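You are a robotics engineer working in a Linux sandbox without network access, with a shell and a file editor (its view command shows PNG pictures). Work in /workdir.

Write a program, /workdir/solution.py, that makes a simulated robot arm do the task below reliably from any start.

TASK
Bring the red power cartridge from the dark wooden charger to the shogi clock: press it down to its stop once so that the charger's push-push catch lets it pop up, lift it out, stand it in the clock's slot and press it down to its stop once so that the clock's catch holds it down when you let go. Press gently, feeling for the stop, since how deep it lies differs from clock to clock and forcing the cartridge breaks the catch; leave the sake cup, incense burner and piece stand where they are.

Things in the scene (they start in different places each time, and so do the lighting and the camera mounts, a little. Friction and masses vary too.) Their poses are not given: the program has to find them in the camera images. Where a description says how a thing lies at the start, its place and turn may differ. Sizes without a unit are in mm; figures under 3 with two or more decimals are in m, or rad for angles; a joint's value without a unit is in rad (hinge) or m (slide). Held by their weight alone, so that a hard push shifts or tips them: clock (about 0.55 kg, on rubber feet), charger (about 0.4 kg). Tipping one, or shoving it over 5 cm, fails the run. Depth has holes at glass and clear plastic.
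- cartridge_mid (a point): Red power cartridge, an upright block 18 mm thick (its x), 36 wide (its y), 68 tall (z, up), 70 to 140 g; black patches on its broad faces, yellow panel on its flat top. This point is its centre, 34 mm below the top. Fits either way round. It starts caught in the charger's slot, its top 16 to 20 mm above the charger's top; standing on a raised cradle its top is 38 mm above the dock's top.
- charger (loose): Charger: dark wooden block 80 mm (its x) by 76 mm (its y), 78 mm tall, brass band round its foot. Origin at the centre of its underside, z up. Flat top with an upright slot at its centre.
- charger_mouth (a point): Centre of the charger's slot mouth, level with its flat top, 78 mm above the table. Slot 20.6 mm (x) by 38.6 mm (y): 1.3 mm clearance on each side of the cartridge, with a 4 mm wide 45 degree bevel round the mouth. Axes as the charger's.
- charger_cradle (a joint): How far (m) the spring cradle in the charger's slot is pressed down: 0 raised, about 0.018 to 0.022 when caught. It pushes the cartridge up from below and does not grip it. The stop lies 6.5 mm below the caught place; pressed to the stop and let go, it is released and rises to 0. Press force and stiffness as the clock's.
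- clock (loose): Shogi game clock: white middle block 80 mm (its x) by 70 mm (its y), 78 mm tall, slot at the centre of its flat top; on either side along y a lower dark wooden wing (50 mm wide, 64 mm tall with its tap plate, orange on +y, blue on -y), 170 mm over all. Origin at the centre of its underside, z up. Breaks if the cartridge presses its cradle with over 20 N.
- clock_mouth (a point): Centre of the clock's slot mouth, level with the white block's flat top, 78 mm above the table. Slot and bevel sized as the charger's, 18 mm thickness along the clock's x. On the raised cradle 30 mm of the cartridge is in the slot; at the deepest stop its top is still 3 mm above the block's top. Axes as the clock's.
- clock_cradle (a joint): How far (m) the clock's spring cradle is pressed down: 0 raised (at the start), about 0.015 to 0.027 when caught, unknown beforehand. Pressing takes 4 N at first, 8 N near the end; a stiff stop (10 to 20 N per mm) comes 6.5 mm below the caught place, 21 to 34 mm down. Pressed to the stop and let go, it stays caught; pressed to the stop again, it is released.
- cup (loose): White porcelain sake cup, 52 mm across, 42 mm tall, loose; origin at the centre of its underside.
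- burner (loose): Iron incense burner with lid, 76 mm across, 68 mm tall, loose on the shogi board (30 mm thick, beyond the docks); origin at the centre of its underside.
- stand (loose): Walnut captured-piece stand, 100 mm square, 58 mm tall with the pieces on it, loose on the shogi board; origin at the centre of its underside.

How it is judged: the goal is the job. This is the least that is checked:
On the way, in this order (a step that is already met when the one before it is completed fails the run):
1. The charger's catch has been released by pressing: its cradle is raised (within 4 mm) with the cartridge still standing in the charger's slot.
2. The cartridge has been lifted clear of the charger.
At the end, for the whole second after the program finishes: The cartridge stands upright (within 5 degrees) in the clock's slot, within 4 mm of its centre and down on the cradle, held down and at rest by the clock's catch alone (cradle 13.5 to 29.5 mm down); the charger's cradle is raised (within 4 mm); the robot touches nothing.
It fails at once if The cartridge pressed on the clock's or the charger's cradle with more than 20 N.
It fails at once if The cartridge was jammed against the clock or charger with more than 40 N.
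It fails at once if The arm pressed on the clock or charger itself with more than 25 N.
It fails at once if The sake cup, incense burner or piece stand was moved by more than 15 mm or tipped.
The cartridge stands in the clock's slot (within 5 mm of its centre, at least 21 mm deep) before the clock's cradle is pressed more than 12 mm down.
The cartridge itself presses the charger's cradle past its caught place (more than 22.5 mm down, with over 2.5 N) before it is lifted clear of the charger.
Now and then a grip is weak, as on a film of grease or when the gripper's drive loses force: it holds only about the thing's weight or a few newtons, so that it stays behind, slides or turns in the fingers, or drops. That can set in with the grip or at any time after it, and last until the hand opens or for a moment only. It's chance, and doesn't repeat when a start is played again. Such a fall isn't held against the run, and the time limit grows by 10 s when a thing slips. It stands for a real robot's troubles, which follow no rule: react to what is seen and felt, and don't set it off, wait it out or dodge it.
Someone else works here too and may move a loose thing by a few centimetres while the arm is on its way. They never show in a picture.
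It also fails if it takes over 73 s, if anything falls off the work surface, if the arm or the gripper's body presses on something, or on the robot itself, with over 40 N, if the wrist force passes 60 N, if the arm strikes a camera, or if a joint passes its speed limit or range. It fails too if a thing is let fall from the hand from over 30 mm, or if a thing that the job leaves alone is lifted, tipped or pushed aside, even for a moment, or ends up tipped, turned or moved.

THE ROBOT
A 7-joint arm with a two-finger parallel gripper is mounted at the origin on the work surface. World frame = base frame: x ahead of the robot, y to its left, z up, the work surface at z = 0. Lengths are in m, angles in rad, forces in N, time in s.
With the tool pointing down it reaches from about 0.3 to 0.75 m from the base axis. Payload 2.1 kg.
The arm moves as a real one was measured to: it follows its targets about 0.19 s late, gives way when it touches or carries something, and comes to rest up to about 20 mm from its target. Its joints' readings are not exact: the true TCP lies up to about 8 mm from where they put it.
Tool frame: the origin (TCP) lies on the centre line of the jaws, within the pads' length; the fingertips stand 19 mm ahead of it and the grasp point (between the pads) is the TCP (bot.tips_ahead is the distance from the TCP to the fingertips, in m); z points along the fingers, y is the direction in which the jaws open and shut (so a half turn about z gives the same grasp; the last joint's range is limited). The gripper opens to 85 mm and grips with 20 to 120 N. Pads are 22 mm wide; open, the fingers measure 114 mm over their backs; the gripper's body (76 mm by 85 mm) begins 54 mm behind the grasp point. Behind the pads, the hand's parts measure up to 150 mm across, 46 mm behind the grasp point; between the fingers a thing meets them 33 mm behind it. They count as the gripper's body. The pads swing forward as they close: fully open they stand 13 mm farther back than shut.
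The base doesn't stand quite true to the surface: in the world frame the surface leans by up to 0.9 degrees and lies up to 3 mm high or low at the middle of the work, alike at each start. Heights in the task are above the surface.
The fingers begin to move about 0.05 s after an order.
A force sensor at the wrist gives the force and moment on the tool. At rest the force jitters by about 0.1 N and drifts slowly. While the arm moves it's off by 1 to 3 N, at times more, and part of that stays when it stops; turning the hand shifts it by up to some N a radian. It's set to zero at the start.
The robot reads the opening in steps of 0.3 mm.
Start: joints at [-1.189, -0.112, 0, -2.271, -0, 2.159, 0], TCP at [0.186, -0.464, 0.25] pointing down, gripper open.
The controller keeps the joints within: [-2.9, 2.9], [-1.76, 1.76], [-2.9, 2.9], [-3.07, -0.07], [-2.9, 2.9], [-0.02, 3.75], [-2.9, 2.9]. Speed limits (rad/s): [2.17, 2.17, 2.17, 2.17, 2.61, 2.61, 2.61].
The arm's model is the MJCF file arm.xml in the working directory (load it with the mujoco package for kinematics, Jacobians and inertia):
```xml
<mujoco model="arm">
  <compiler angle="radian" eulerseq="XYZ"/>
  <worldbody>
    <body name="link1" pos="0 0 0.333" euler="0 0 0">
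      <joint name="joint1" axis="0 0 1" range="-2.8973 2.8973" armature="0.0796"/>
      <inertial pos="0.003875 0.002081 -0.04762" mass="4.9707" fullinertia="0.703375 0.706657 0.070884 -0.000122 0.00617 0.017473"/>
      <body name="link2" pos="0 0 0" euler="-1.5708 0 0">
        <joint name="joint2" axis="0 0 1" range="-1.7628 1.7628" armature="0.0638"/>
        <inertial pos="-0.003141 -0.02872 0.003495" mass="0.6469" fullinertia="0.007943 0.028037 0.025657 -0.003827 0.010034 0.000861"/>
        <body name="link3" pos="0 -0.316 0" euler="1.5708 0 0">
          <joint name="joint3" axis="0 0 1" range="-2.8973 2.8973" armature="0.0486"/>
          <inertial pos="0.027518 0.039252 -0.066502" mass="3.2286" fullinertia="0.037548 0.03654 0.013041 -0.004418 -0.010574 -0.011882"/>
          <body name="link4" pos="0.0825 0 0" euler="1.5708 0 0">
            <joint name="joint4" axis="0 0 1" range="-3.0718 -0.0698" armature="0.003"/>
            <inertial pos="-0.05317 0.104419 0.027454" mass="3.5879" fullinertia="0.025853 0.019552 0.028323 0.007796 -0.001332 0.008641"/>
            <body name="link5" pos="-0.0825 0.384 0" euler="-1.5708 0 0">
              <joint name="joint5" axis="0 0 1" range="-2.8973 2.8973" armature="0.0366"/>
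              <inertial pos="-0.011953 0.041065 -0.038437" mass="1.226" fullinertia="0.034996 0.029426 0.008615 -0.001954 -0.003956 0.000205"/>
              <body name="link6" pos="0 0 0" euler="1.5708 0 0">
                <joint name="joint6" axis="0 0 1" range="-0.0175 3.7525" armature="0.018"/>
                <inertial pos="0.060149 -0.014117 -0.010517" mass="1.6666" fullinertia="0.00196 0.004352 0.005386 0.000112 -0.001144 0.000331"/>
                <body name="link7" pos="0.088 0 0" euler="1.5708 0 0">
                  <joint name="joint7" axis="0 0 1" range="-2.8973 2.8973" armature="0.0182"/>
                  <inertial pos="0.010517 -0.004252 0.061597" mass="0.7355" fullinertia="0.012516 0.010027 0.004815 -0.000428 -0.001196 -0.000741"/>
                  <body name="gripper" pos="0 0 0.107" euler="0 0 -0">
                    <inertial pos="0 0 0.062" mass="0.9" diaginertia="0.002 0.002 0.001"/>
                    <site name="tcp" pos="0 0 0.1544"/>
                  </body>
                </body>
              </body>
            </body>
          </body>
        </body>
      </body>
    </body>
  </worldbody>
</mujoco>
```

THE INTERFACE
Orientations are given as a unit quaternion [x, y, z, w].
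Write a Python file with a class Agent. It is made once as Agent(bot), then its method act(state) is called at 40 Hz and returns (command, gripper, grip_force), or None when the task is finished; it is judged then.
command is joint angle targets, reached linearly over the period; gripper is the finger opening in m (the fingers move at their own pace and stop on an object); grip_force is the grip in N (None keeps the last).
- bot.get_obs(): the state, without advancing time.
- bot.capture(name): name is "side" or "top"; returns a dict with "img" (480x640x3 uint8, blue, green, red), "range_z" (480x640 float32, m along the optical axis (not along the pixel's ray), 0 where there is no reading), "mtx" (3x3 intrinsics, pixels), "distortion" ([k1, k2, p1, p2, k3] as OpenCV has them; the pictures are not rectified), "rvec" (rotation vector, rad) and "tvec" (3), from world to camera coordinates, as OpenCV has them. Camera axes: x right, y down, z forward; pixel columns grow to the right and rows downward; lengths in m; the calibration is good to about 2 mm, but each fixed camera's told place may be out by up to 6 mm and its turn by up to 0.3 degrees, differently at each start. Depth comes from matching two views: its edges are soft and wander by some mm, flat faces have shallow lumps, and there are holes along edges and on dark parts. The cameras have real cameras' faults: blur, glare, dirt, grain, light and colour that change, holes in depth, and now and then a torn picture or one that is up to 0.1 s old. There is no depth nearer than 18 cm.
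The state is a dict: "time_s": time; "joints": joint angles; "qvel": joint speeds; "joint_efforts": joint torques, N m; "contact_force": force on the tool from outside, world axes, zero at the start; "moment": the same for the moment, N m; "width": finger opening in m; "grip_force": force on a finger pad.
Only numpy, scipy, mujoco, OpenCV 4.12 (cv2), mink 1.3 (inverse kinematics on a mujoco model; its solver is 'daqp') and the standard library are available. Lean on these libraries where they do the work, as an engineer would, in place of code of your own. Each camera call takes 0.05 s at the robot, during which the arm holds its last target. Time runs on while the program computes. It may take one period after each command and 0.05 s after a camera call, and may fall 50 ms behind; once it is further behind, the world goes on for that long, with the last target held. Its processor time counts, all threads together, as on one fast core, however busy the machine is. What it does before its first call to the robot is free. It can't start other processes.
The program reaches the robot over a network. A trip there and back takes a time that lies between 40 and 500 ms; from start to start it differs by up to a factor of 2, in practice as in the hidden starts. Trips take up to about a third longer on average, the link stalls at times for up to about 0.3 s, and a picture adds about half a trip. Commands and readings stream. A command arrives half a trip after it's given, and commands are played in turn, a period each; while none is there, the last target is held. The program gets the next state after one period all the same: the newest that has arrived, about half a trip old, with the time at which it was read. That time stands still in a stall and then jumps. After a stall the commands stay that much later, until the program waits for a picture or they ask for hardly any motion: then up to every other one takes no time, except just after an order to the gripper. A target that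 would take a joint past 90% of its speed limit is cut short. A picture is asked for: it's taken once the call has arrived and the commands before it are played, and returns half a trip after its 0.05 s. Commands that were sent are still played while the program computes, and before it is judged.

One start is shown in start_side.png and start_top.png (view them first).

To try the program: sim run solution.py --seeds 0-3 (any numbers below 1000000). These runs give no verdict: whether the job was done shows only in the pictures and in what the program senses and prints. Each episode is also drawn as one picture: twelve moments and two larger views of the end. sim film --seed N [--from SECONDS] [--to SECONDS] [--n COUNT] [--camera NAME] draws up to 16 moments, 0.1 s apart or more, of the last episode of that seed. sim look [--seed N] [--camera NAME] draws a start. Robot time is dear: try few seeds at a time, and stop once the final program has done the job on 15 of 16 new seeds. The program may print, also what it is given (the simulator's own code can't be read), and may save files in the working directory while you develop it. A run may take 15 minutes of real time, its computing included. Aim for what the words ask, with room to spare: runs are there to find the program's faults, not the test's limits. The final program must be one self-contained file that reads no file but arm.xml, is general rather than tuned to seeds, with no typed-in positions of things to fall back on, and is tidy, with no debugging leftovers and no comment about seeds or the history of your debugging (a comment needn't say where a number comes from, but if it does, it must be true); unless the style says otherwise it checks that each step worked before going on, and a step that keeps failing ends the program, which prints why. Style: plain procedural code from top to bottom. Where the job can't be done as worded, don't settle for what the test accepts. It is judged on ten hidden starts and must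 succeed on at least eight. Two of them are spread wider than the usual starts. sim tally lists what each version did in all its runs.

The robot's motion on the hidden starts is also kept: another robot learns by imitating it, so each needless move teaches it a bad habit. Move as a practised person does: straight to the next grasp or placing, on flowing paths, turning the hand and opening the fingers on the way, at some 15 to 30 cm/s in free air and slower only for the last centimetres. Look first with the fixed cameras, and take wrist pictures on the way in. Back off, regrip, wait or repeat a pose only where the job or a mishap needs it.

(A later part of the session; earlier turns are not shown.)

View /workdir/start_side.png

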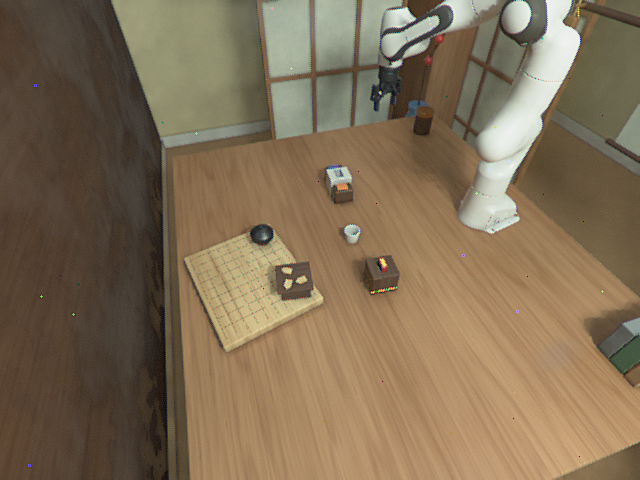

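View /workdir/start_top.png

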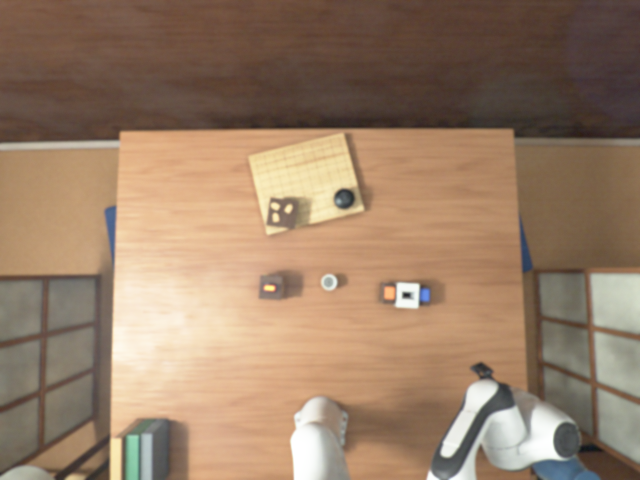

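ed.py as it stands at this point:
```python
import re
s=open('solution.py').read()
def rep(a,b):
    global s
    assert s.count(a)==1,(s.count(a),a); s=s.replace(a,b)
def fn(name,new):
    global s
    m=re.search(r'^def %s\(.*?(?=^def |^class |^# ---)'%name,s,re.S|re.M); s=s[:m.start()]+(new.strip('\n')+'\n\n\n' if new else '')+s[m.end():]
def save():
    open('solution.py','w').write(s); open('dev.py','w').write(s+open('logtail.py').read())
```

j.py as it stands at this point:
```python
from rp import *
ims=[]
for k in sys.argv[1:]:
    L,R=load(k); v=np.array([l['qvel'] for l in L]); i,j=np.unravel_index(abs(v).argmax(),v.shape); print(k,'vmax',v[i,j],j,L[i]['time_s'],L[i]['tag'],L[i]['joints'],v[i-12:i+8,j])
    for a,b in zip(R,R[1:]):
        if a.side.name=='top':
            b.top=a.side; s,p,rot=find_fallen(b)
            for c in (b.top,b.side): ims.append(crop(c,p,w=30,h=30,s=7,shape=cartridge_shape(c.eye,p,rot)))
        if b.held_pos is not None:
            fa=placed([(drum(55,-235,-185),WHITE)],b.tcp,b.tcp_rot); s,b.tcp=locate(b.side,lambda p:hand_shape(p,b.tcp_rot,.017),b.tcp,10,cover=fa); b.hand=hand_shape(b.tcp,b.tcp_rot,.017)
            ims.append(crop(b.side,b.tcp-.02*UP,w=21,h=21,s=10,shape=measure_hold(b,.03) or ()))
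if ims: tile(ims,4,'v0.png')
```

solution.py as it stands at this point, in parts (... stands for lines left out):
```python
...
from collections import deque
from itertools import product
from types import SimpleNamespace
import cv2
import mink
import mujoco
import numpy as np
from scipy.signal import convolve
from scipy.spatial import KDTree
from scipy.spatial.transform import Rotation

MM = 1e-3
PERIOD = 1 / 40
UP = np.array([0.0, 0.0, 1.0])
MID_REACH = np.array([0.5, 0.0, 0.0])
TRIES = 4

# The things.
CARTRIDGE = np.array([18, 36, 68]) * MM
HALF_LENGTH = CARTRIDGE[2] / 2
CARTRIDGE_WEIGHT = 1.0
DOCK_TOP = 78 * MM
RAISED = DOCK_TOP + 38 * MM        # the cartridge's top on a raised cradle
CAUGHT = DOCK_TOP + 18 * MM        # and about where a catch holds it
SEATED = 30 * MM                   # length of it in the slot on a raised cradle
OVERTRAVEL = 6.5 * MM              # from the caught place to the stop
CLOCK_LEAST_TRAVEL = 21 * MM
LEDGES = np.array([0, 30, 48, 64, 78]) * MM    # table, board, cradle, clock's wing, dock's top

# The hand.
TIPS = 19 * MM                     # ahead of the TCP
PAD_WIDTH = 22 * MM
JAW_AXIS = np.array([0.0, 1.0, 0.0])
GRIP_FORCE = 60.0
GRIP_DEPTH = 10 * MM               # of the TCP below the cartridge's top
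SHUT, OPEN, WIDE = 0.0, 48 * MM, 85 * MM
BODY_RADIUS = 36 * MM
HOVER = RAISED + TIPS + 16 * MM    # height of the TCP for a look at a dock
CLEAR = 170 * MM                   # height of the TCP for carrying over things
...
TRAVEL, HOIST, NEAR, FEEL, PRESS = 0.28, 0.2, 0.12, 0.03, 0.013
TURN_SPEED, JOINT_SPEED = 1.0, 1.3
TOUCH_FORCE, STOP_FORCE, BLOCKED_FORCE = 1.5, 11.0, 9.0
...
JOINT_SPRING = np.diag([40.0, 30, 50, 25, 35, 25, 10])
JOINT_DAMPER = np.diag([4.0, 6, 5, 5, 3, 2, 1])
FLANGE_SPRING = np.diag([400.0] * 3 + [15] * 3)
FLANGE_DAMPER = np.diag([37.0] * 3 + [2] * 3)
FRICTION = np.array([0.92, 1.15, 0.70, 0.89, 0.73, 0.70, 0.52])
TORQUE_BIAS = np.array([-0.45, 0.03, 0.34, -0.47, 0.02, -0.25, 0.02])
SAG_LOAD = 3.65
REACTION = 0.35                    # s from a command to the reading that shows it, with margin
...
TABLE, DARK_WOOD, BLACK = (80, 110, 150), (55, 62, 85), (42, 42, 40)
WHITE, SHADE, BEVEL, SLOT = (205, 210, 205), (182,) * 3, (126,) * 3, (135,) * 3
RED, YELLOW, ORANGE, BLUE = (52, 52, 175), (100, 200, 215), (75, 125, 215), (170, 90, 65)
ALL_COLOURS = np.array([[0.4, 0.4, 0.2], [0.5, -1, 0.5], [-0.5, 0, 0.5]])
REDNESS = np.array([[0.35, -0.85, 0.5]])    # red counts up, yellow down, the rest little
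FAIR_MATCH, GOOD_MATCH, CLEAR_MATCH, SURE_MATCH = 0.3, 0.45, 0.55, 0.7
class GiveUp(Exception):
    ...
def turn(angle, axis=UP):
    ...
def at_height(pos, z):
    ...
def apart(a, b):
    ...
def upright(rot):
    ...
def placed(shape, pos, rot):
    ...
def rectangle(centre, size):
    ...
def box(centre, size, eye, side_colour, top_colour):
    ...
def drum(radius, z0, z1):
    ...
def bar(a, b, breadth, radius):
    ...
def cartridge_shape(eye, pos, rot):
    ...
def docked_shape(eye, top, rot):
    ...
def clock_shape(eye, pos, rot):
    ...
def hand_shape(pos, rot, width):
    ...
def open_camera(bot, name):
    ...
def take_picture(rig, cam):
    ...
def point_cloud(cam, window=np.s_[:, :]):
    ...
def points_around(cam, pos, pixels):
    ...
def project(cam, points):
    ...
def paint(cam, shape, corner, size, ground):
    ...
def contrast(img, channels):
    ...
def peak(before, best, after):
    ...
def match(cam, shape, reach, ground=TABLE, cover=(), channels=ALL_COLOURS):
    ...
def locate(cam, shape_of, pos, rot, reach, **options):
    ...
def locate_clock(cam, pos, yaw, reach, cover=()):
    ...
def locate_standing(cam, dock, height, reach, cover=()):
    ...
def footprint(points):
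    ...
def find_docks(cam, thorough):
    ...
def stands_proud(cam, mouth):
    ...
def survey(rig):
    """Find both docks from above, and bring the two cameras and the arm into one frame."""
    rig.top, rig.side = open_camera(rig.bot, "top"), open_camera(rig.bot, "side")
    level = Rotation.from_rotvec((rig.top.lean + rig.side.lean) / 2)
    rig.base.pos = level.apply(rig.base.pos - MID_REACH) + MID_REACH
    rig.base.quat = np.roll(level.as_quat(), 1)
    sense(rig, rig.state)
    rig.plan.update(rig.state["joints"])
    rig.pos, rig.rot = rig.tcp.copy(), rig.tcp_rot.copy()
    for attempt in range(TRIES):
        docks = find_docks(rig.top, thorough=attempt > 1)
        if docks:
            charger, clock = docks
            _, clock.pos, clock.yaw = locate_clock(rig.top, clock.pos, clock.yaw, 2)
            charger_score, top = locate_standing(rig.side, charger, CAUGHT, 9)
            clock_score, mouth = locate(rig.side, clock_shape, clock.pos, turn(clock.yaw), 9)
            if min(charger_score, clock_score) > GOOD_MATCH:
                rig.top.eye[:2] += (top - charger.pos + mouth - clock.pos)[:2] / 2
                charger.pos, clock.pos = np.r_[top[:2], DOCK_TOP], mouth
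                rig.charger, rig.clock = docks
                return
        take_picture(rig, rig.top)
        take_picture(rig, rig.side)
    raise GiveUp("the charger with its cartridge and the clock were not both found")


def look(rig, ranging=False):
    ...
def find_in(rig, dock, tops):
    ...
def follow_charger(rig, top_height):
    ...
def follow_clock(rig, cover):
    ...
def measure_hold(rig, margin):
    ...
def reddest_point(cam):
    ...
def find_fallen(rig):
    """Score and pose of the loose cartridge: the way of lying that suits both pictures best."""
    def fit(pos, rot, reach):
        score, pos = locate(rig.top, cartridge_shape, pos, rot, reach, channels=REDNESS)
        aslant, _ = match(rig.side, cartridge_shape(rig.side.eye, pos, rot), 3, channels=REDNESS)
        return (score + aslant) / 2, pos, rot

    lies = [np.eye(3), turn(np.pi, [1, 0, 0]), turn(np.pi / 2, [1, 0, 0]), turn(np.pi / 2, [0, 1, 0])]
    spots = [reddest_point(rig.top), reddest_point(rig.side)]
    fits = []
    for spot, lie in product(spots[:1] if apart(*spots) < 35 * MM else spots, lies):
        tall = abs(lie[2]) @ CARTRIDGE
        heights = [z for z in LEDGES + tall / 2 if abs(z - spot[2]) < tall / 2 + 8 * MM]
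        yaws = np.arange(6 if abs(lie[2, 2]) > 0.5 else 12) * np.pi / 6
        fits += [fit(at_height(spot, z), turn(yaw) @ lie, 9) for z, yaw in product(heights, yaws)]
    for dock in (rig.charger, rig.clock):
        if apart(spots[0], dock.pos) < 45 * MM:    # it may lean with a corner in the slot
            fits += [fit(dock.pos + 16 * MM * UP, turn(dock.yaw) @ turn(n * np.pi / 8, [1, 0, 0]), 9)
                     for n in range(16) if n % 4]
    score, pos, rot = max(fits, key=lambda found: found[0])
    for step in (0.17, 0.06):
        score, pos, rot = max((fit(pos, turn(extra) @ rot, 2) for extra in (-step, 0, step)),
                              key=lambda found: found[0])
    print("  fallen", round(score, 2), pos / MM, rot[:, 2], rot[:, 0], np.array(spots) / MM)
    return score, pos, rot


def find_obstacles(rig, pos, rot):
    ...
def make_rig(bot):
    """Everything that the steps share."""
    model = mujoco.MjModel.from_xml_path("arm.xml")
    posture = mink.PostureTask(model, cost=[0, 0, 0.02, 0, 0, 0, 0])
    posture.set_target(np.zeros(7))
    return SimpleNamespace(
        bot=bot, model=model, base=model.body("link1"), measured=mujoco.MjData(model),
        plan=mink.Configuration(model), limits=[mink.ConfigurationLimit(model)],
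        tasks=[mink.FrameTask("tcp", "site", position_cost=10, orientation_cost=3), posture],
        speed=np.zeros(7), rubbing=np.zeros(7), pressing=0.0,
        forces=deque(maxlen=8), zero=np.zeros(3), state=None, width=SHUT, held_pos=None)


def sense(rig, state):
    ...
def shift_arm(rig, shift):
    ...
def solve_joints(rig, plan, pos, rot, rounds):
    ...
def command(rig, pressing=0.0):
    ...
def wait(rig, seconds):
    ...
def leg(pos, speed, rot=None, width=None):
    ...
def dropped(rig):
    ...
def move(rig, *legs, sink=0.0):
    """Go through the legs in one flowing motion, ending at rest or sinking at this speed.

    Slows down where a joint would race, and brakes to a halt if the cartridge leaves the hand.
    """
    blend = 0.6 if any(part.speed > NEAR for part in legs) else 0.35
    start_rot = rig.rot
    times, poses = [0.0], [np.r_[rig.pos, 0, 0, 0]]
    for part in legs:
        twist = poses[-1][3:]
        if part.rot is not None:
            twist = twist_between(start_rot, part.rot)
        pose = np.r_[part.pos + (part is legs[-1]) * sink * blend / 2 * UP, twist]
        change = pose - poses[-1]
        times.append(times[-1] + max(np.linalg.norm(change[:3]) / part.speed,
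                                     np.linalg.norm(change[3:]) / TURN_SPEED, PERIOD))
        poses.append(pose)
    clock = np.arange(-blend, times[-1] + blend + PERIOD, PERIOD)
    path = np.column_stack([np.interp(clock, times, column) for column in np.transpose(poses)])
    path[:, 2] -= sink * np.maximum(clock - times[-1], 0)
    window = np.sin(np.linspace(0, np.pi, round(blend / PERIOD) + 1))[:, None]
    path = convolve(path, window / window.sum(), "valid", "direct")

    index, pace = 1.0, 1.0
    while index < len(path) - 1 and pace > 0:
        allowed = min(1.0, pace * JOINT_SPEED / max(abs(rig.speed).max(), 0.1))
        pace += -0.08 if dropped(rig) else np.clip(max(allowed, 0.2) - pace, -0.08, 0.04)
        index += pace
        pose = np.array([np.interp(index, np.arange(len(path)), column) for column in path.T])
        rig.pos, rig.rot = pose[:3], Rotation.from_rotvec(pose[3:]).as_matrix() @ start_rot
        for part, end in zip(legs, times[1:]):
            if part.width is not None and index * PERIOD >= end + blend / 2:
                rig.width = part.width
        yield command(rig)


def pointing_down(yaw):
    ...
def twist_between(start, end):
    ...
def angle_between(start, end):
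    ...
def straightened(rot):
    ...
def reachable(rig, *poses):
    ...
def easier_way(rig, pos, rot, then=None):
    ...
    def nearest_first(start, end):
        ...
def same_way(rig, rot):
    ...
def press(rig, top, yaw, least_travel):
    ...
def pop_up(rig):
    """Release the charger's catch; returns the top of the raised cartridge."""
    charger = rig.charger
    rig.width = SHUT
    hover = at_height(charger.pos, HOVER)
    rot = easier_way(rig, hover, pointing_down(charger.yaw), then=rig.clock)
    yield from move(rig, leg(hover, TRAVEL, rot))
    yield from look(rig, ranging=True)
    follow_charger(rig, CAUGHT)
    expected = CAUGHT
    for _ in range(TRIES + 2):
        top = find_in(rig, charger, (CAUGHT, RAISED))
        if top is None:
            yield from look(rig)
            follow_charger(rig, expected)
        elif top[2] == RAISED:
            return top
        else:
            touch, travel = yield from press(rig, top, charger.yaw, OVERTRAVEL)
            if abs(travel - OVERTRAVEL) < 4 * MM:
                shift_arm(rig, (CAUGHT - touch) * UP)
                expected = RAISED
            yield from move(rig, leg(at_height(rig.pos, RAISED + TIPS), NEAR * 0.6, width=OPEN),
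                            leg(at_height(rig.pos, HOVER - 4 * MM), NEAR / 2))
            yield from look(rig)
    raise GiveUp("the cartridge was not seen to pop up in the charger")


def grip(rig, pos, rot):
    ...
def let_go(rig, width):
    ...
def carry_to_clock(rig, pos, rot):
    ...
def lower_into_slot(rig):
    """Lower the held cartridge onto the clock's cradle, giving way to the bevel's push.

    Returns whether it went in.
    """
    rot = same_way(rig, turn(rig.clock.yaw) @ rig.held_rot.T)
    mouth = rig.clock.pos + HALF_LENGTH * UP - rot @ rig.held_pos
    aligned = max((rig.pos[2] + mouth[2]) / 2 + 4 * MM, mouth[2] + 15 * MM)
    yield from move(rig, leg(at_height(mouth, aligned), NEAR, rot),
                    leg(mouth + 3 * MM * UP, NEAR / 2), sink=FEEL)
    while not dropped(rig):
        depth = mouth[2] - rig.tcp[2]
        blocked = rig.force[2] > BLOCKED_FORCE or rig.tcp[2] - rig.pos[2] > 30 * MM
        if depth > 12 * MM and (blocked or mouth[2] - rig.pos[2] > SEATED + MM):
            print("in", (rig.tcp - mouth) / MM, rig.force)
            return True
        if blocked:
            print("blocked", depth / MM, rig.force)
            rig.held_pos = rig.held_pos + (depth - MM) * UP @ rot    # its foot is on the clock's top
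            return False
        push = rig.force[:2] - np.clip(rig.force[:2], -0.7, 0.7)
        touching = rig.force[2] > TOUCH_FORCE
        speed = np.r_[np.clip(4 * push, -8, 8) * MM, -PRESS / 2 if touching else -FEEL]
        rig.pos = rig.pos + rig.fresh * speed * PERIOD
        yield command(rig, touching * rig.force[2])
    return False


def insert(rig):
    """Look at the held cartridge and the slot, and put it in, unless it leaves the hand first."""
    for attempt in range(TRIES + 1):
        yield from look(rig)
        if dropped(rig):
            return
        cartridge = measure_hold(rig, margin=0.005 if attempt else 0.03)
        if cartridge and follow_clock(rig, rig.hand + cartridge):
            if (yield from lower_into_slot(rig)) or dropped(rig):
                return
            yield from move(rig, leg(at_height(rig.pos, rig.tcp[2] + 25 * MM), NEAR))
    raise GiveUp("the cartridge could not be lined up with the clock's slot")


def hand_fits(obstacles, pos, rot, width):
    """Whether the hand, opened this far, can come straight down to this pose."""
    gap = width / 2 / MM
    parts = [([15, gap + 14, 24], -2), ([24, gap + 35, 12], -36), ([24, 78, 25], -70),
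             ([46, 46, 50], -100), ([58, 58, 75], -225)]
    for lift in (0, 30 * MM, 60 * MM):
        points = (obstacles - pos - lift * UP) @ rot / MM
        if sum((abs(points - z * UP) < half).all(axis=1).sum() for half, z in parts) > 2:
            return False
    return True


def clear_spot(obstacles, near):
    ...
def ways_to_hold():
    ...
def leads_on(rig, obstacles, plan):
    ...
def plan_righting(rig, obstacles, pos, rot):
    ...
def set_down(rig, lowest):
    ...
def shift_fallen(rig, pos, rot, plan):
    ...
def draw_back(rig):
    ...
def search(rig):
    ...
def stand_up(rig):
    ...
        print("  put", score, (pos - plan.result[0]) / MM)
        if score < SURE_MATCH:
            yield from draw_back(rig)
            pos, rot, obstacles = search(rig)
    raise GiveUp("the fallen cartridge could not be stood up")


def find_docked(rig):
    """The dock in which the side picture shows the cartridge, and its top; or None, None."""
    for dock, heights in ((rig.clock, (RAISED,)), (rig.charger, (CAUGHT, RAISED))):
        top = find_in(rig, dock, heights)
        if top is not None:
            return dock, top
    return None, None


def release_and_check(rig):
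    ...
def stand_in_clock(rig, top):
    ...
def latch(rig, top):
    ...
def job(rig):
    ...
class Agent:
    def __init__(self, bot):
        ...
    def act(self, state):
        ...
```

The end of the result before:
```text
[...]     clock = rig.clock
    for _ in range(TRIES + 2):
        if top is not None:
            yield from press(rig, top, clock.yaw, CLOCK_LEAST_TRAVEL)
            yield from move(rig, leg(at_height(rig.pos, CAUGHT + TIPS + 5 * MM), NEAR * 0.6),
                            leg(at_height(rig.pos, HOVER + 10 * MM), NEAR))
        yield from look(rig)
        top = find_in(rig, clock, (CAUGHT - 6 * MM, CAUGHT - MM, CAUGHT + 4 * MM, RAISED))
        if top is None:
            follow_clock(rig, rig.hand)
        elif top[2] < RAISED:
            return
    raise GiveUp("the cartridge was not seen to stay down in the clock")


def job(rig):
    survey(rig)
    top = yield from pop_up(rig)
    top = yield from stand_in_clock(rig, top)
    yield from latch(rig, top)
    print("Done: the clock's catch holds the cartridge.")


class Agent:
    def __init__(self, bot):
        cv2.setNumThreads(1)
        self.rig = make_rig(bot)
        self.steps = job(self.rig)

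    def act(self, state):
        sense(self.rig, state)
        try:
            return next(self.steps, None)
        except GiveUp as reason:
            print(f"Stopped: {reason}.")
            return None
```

```bash
cd /workdir; python - <<'E'
from ed import *
import ed,re
fn('measure_hold','''
def measure_hold(rig, touched):
    """See how the cartridge sits in the fingers; returns its shape, or None if it isn't seen.

    It may have swung or slid between the pads. Once it has touched down beside the slot its
    height is known, and less evidence is asked for a swing.
    """
    cam, fits = rig.side, []
    for angle in 0.14 * np.arange(-5, 6):
        swung = rig.tcp_rot @ turn(angle, JAW_AXIS)
        expected, rot = rig.tcp + swung @ rig.held_pos, swung @ rig.held_rot
        score, pos = locate(cam, cartridge_shape, expected, rot, 9,
                            cover=rig.hand, channels=REDNESS)
        doubt = 0.05 * abs(angle) + (0.03 if angle and not touched else 0)
        fits.append((score - doubt, expected, pos, rot))
    score, expected, pos, rot = max(fits, key=lambda fit: fit[0])
    print("  held", np.array([f[0] for f in fits]), (pos - expected) / MM)
    if score < GOOD_MATCH:
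        return None
    ray = (cam.eye - pos) / apart(cam.eye, pos)
    nearer = (pos - expected) @ ray
    if not touched and not -10 * MM < nearer < 6 * MM:    # a slide looks like a change of range
        pos = pos - nearer * ray
    rig.held_pos, rig.held_rot = (pos - rig.tcp) @ rig.tcp_rot, rig.tcp_rot.T @ rot
    return cartridge_shape(cam.eye, pos, rot)
''')
fn('insert','''
def insert(rig):
    """Look at the held cartridge and the slot, and put it in, unless it leaves the hand first."""
    touched = False
    for _ in range(TRIES + 1):
        yield from look(rig)
        if dropped(rig):
            return
        cartridge = measure_hold(rig, touched)
        if cartridge and follow_clock(rig, rig.hand + cartridge):
            if (yield from lower_into_slot(rig)) or dropped(rig):
                return
            print("The cartridge missed the slot; lining it up again.")
            touched = True
            yield from move(rig, leg(at_height(rig.pos, rig.tcp[2] + 25 * MM), NEAR))
    raise GiveUp("the cartridge could not be lined up with the clock's slot")
''')
rep('top = find_in(rig, charger, (CAUGHT, RAISED))','top = find_in(rig, charger, heights)')
rep('    expected = CAUGHT\n','    expected, heights = CAUGHT, (CAUGHT,)\n')
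rep('            if abs(travel - OVERTRAVEL)','            heights = CAUGHT, RAISED\n            if abs(travel - OVERTRAVEL)')
rep('    clock = np.arange(-blend','    ticks = np.arange(-blend'); rep('np.interp(clock, times','np.interp(ticks, times'); rep('np.maximum(clock - times','np.maximum(ticks - times')
rep('UP = np.array([0.0, 0.0, 1.0])','X_AXIS, Y_AXIS, UP = np.eye(3)')
rep('JAW_AXIS = np.array([0.0, 1.0, 0.0])','JAW_AXIS = Y_AXIS')
ed.s=ed.s.replace('[1, 0, 0])','X_AXIS)').replace('[0, 1, 0])','Y_AXIS)')
rep('''            fits += [fit(dock.pos + 16 * MM * UP, turn(dock.yaw) @ turn(n * np.pi / 8, X_AXIS), 9)
                     for n in range(16) if n % 4]''','''            leans = [turn(n * np.pi / 8, X_AXIS) for n in range(16) if n % 4]
            fits += [fit(dock.pos + 16 * MM * UP, turn(dock.yaw) @ lean, 9) for lean in leans]''')
rep("    # its foot is on the clock's top","    # its foot is on the clock")
rep('np.r_[top[:2], DOCK_TOP], mouth','at_height(top, DOCK_TOP), mouth')
rep('''    """Everything that the steps share."""''','''    """Everything that the steps share.

    Later steps add the cameras (top, side), the docks (charger, clock), the hand's planned pose
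    (pos, rot), its measured pose (tcp, tcp_rot) and its shape in the last picture (hand).
    While the cartridge is held, held_pos and held_rot are its pose in the tool frame.
    """''')
rep('- the job\n','- handling\n')
rep('def hand_fits(','# '+'-'*76+' after a fall\n\ndef hand_fits(')
rep('def find_docked(','# '+'-'*76+' the job\n\ndef find_docked(')
m=re.search(r'^def pop_up\(.*?(?=^def )',ed.s,re.S|re.M); body=m.group(0); fn('pop_up',''); rep('def find_docked(',body+'def find_docked(')
save()
E
sed -i 's/if b.held_pos is not None/if False/' j.py; python j.py 4565 4435 | grep fallen
cat > inj.py <<'E'
_sv=survey
def survey(rig):
    _sv(rig); rig.charger.pos=rig.charger.pos+[.022,.028,0]; rig.charger.yaw+=.2
_mh=measure_hold
def measure_hold(rig,t):
    o=_mh(rig,t)
    if not t:
        ray=(rig.side.eye-rig.tcp)/apart(rig.side.eye,rig.tcp); rig.held_pos=rig.held_pos+.008*ray@rig.tcp_rot
    return o
E
cat dev.py inj.py > dev2.py; sim run dev2.py --seeds 19-20 | grep -v -e '  hand' -e drawn
```

```text
  fallen 0.86 [536.46 208.72  94.  ] [ 0.2   0.68 -0.71] [ 0.96 -0.29  0.  ] [[533.55 201.76 109.81]
  fallen 0.86 [386.26 326.94  34.  ] [-0. -0. -1.] [ 1.   -0.06  0.  ] [[387.94 311.36  64.83]
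4435 vmax -1.4375353139214107 6 31.275 stand_in_clock/stand_up/shift_fallen/move [-0.25  0.09 -0.   -2.47 -1.02  2.44  2.17] [-0.52 -0.58 -0.64 -0.71 -0.79 -0.88 -0.96 -1.06 -1.16 -1.25 -1.35 -1.42 -1.44 -1.41 -1.39 -1.37 -1.35 -1.33 -1.32 -1.31]
  fallen 0.77 [ 616.19 -167.11   94.  ] [ 0.17 -0.69  0.71] [0.97 0.24 0.  ] [[ 611.05 -152.17  102.3 ]
seed 19: ran (24.2 s, 0.54 s of it while the program computed)
  peaks (forces smoothed over 0.04 s; joint_speed as a share of its limit): {'wrist_N': 12.9, 'joint_speed': 0.3}
  printed:
      t=3.2 shift [ 3.52  1.19 -7.78]
      charger 0.83 [-18.92 -27.09  18.  ]
      twist -0.20943951023931956
      in [(0.87, array([-2.01,  0.11, 18.  ]))]
    press 0.3 8.1
      t=6.2 shift [-0.   -0.   -0.27]
      t=7.7 shift [-0.69 -1.56  0.  ]
      in [(0.74, array([-10.93, -19.41,  18.  ])), (0.8, array([-2.71,  1.77, 38.  ]))]
      grip 17.105 61.633193492889404 [-0.1   0.37  1.78]
      t=12.0 shift [-2.07 -0.98  0.  ]
      held [0.59 0.63 0.68 0.7  0.7  0.74 0.69 0.38 0.44 0.12 0.43] [-3.14 -4.79  0.  ]
      clock 0.69 [-0.26  0.12  0.  ] -0.014
    blocked -11.135511725043957 [0.47 0.84 9.02]
    The cartridge missed the slot; lining it up again.
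      t=15.4 shift [0.15 0.06 0.  ]
      held [0.71 0.75 0.78 0.8  0.8  0.81 0.71 0.47 0.35 0.52 0.63] [-5.51 -6.79  0.  ]
      clock 0.69 [-0.19  0.07  0.  ] -0.003
    in [ -0.74  -0.54 -26.44] [0.05 0.23 0.18]
      t=18.4 shift [ 0.18 -0.33  0.  ]
      in [(0.69, array([ 1.26,  1.28, 38.  ]))]
    press -1.4 23.6
      t=22.8 shift [0.16 0.1  0.  ]
      in [(0.78, array([-4.76, -5.3 , 12.  ])), (0.79, array([-2.03, -1.25, 17.  ])), (0.84, array([-0.29,  0.73, 22.  ])), (0.74, array([ 4.52,  5.12, 38.  ]))]
    Done: the clock's catch holds the cartridge.
    /workdir/data/run_1799219294646.pkl
seed 20: ran (60.93 s, 1.83 s of it while the program computed)
  peaks (forces smoothed over 0.04 s; joint_speed as a share of its limit): {'wrist_N': 12.56, 'joint_speed': 0.61}; upsets: ['clock was moved 26 mm at 11.0 s']
  printed:
      t=3.2 shift [ 3.84 -0.81 -6.3 ]
      charger 0.89 [-21.1  -27.74  18.  ]
      twist -0.17453292519943295
      in [(0.94, array([-1.05,  0.03, 18.  ]))]
    press 1.0 8.5
      t=6.3 shift [-0.   -0.   -0.98]
      t=7.9 shift [-0.28 -3.05  0.  ]
      in [(0.48, array([ 2.73,  6.64, 18.  ])), (0.92, array([-1.09,  0.89, 38.  ]))]
      grip 17.105 62.03245282173157 [-0.27  0.3   1.72]
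      t=12.3 shift [-3.27  1.81  0.  ]
      held [0.56 0.58 0.6  0.62 0.64 0.67 0.65 0.61 0.32 0.16 0.08] [-3.51 -6.82  0.  ]
      clock 0.7 [-21.56  15.96   0.  ] -0.001
    blocked -9.567294895293177 [0.31 0.69 9.29]
    The cartridge missed the slot; lining it up again.
      t=16.0 shift [-0.26  0.07  0.  ]
      held [0.54 0.6  0.63 0.68 0.7  0.72 0.68 0.55 0.31 0.74 0.54] [  3.93 -27.21   0.  ]
      clock 0.64 [-0.17  0.03  0.  ] -0.002
    in [ -0.6    4.58 -25.01] [0.17 1.89 2.31]
      t=20.3 shift [ 0.62 -0.06  0.  ]
      in [(0.2, array([ 5.09,  5.54, 38.  ]))]
      in [(0.32, array([ 6.88, -2.03, 18.  ])), (0.31, array([-3.96,  7.69, 38.  ]))]
      clock 0.71 [ 0.24 -0.11  0.  ] 0.005
      in [(0.15, array([ 6.27,  5.83, 38.  ]))]
      in [(0.31, array([-1.15, 14.12, 18.  ])), (0.31, array([-4.08,  7.26, 38.  ]))]
    The cartridge slipped from the hand.
      fallen 0.84 [550.58 327.15  18.  ] [0. 1. 0.] [-1.  0.  0.] [[549.39 306.12  30.5 ]
     [549.48 354.92  36.01]]
      right (0.017, np.float64(0.7853981633974483)) [550.58 344.15  23.21] [481.34 359.43  51.  ]
      grip 17.105 59.85567927360535 [-0.42 -0.    1.21]
      t=34.4 shift [ 1.35 -0.91  0.  ]
      put 0.9514828324317932 [-3.12 -0.42  0.  ]
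      grip 17.105 59.4086354970932 [-0.32 -0.63  6.52]
      t=38.6 shift [-0.    0.06  0.  ]
      in [(0.16, array([ 6.24,  5.98, 38.  ]))]
      in [(0.32, array([-0.83, 14.33, 18.  ])), (0.31, array([-4.23,  7.01, 38.  ]))]
      clock 0.71 [-0.02 -0.1   0.  ] 0.0
      in [(0.16, array([ 6.65,  5.95, 38.  ]))]
      in [(0.32, array([-1.32, 13.72, 18.  ])), (0.33, array([-4.19,  7.  , 38.  ]))]
    The cartridge slipped from the hand.
      fallen 0.89 [470.24 356.17  34.  ] [0. 0. 1.] [0.73 0.68 0.  ] [[478.68 339.34  34.63]
     [467.01 372.08  18.09]]
      grip 17.105 59.28329408168793 [-0.15 -0.38  0.23]
      t=47.9 shift [-1.79  0.08  0.  ]
      held [0.49 0.54 0.57 0.62 0.66 0.69 0.62 0.46 0.25 0.31 0.19] [-1.04 -0.55  0.  ]
      clock 0.7 [-0.16  0.12  0.  ] -0.006
    blocked -11.669231331698088 [0.68 0.15 9.03]
    The cartridge missed the slot; lining it up again.
      t=51.4 shift [-0.31  0.85  0.  ]
      held [0.58 0.6  0.62 0.64 0.65 0.67 0.63 0.44 0.41 0.5  0.52] [-3.8  -9.13  0.  ]
      clock 0.7 [ 0.07 -0.    0.  ] 0.001
    in [  0.32   0.29 -23.42] [-0.16 -0.78  0.06]
      t=54.5 shift [ 0.98 -0.69  0.  ]
      in [(0.78, array([ 0.17,  0.28, 38.  ]))]
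    press 0.1 29.1
      t=59.4 shift [-0.06  0.7   0.  ]
      in [(0.81, array([-1.3 , -1.69, 12.  ])), (0.84, array([ 0.03,  0.81, 17.  ])), (0.84, array([ 1.29,  3.01, 22.  ])), (0.56, array([ 5.66, 14.26, 38.  ]))]
    Done: the clock's catch holds the cartridge.
    /workdir/data/run_1799219340358.pkl
2 run
```

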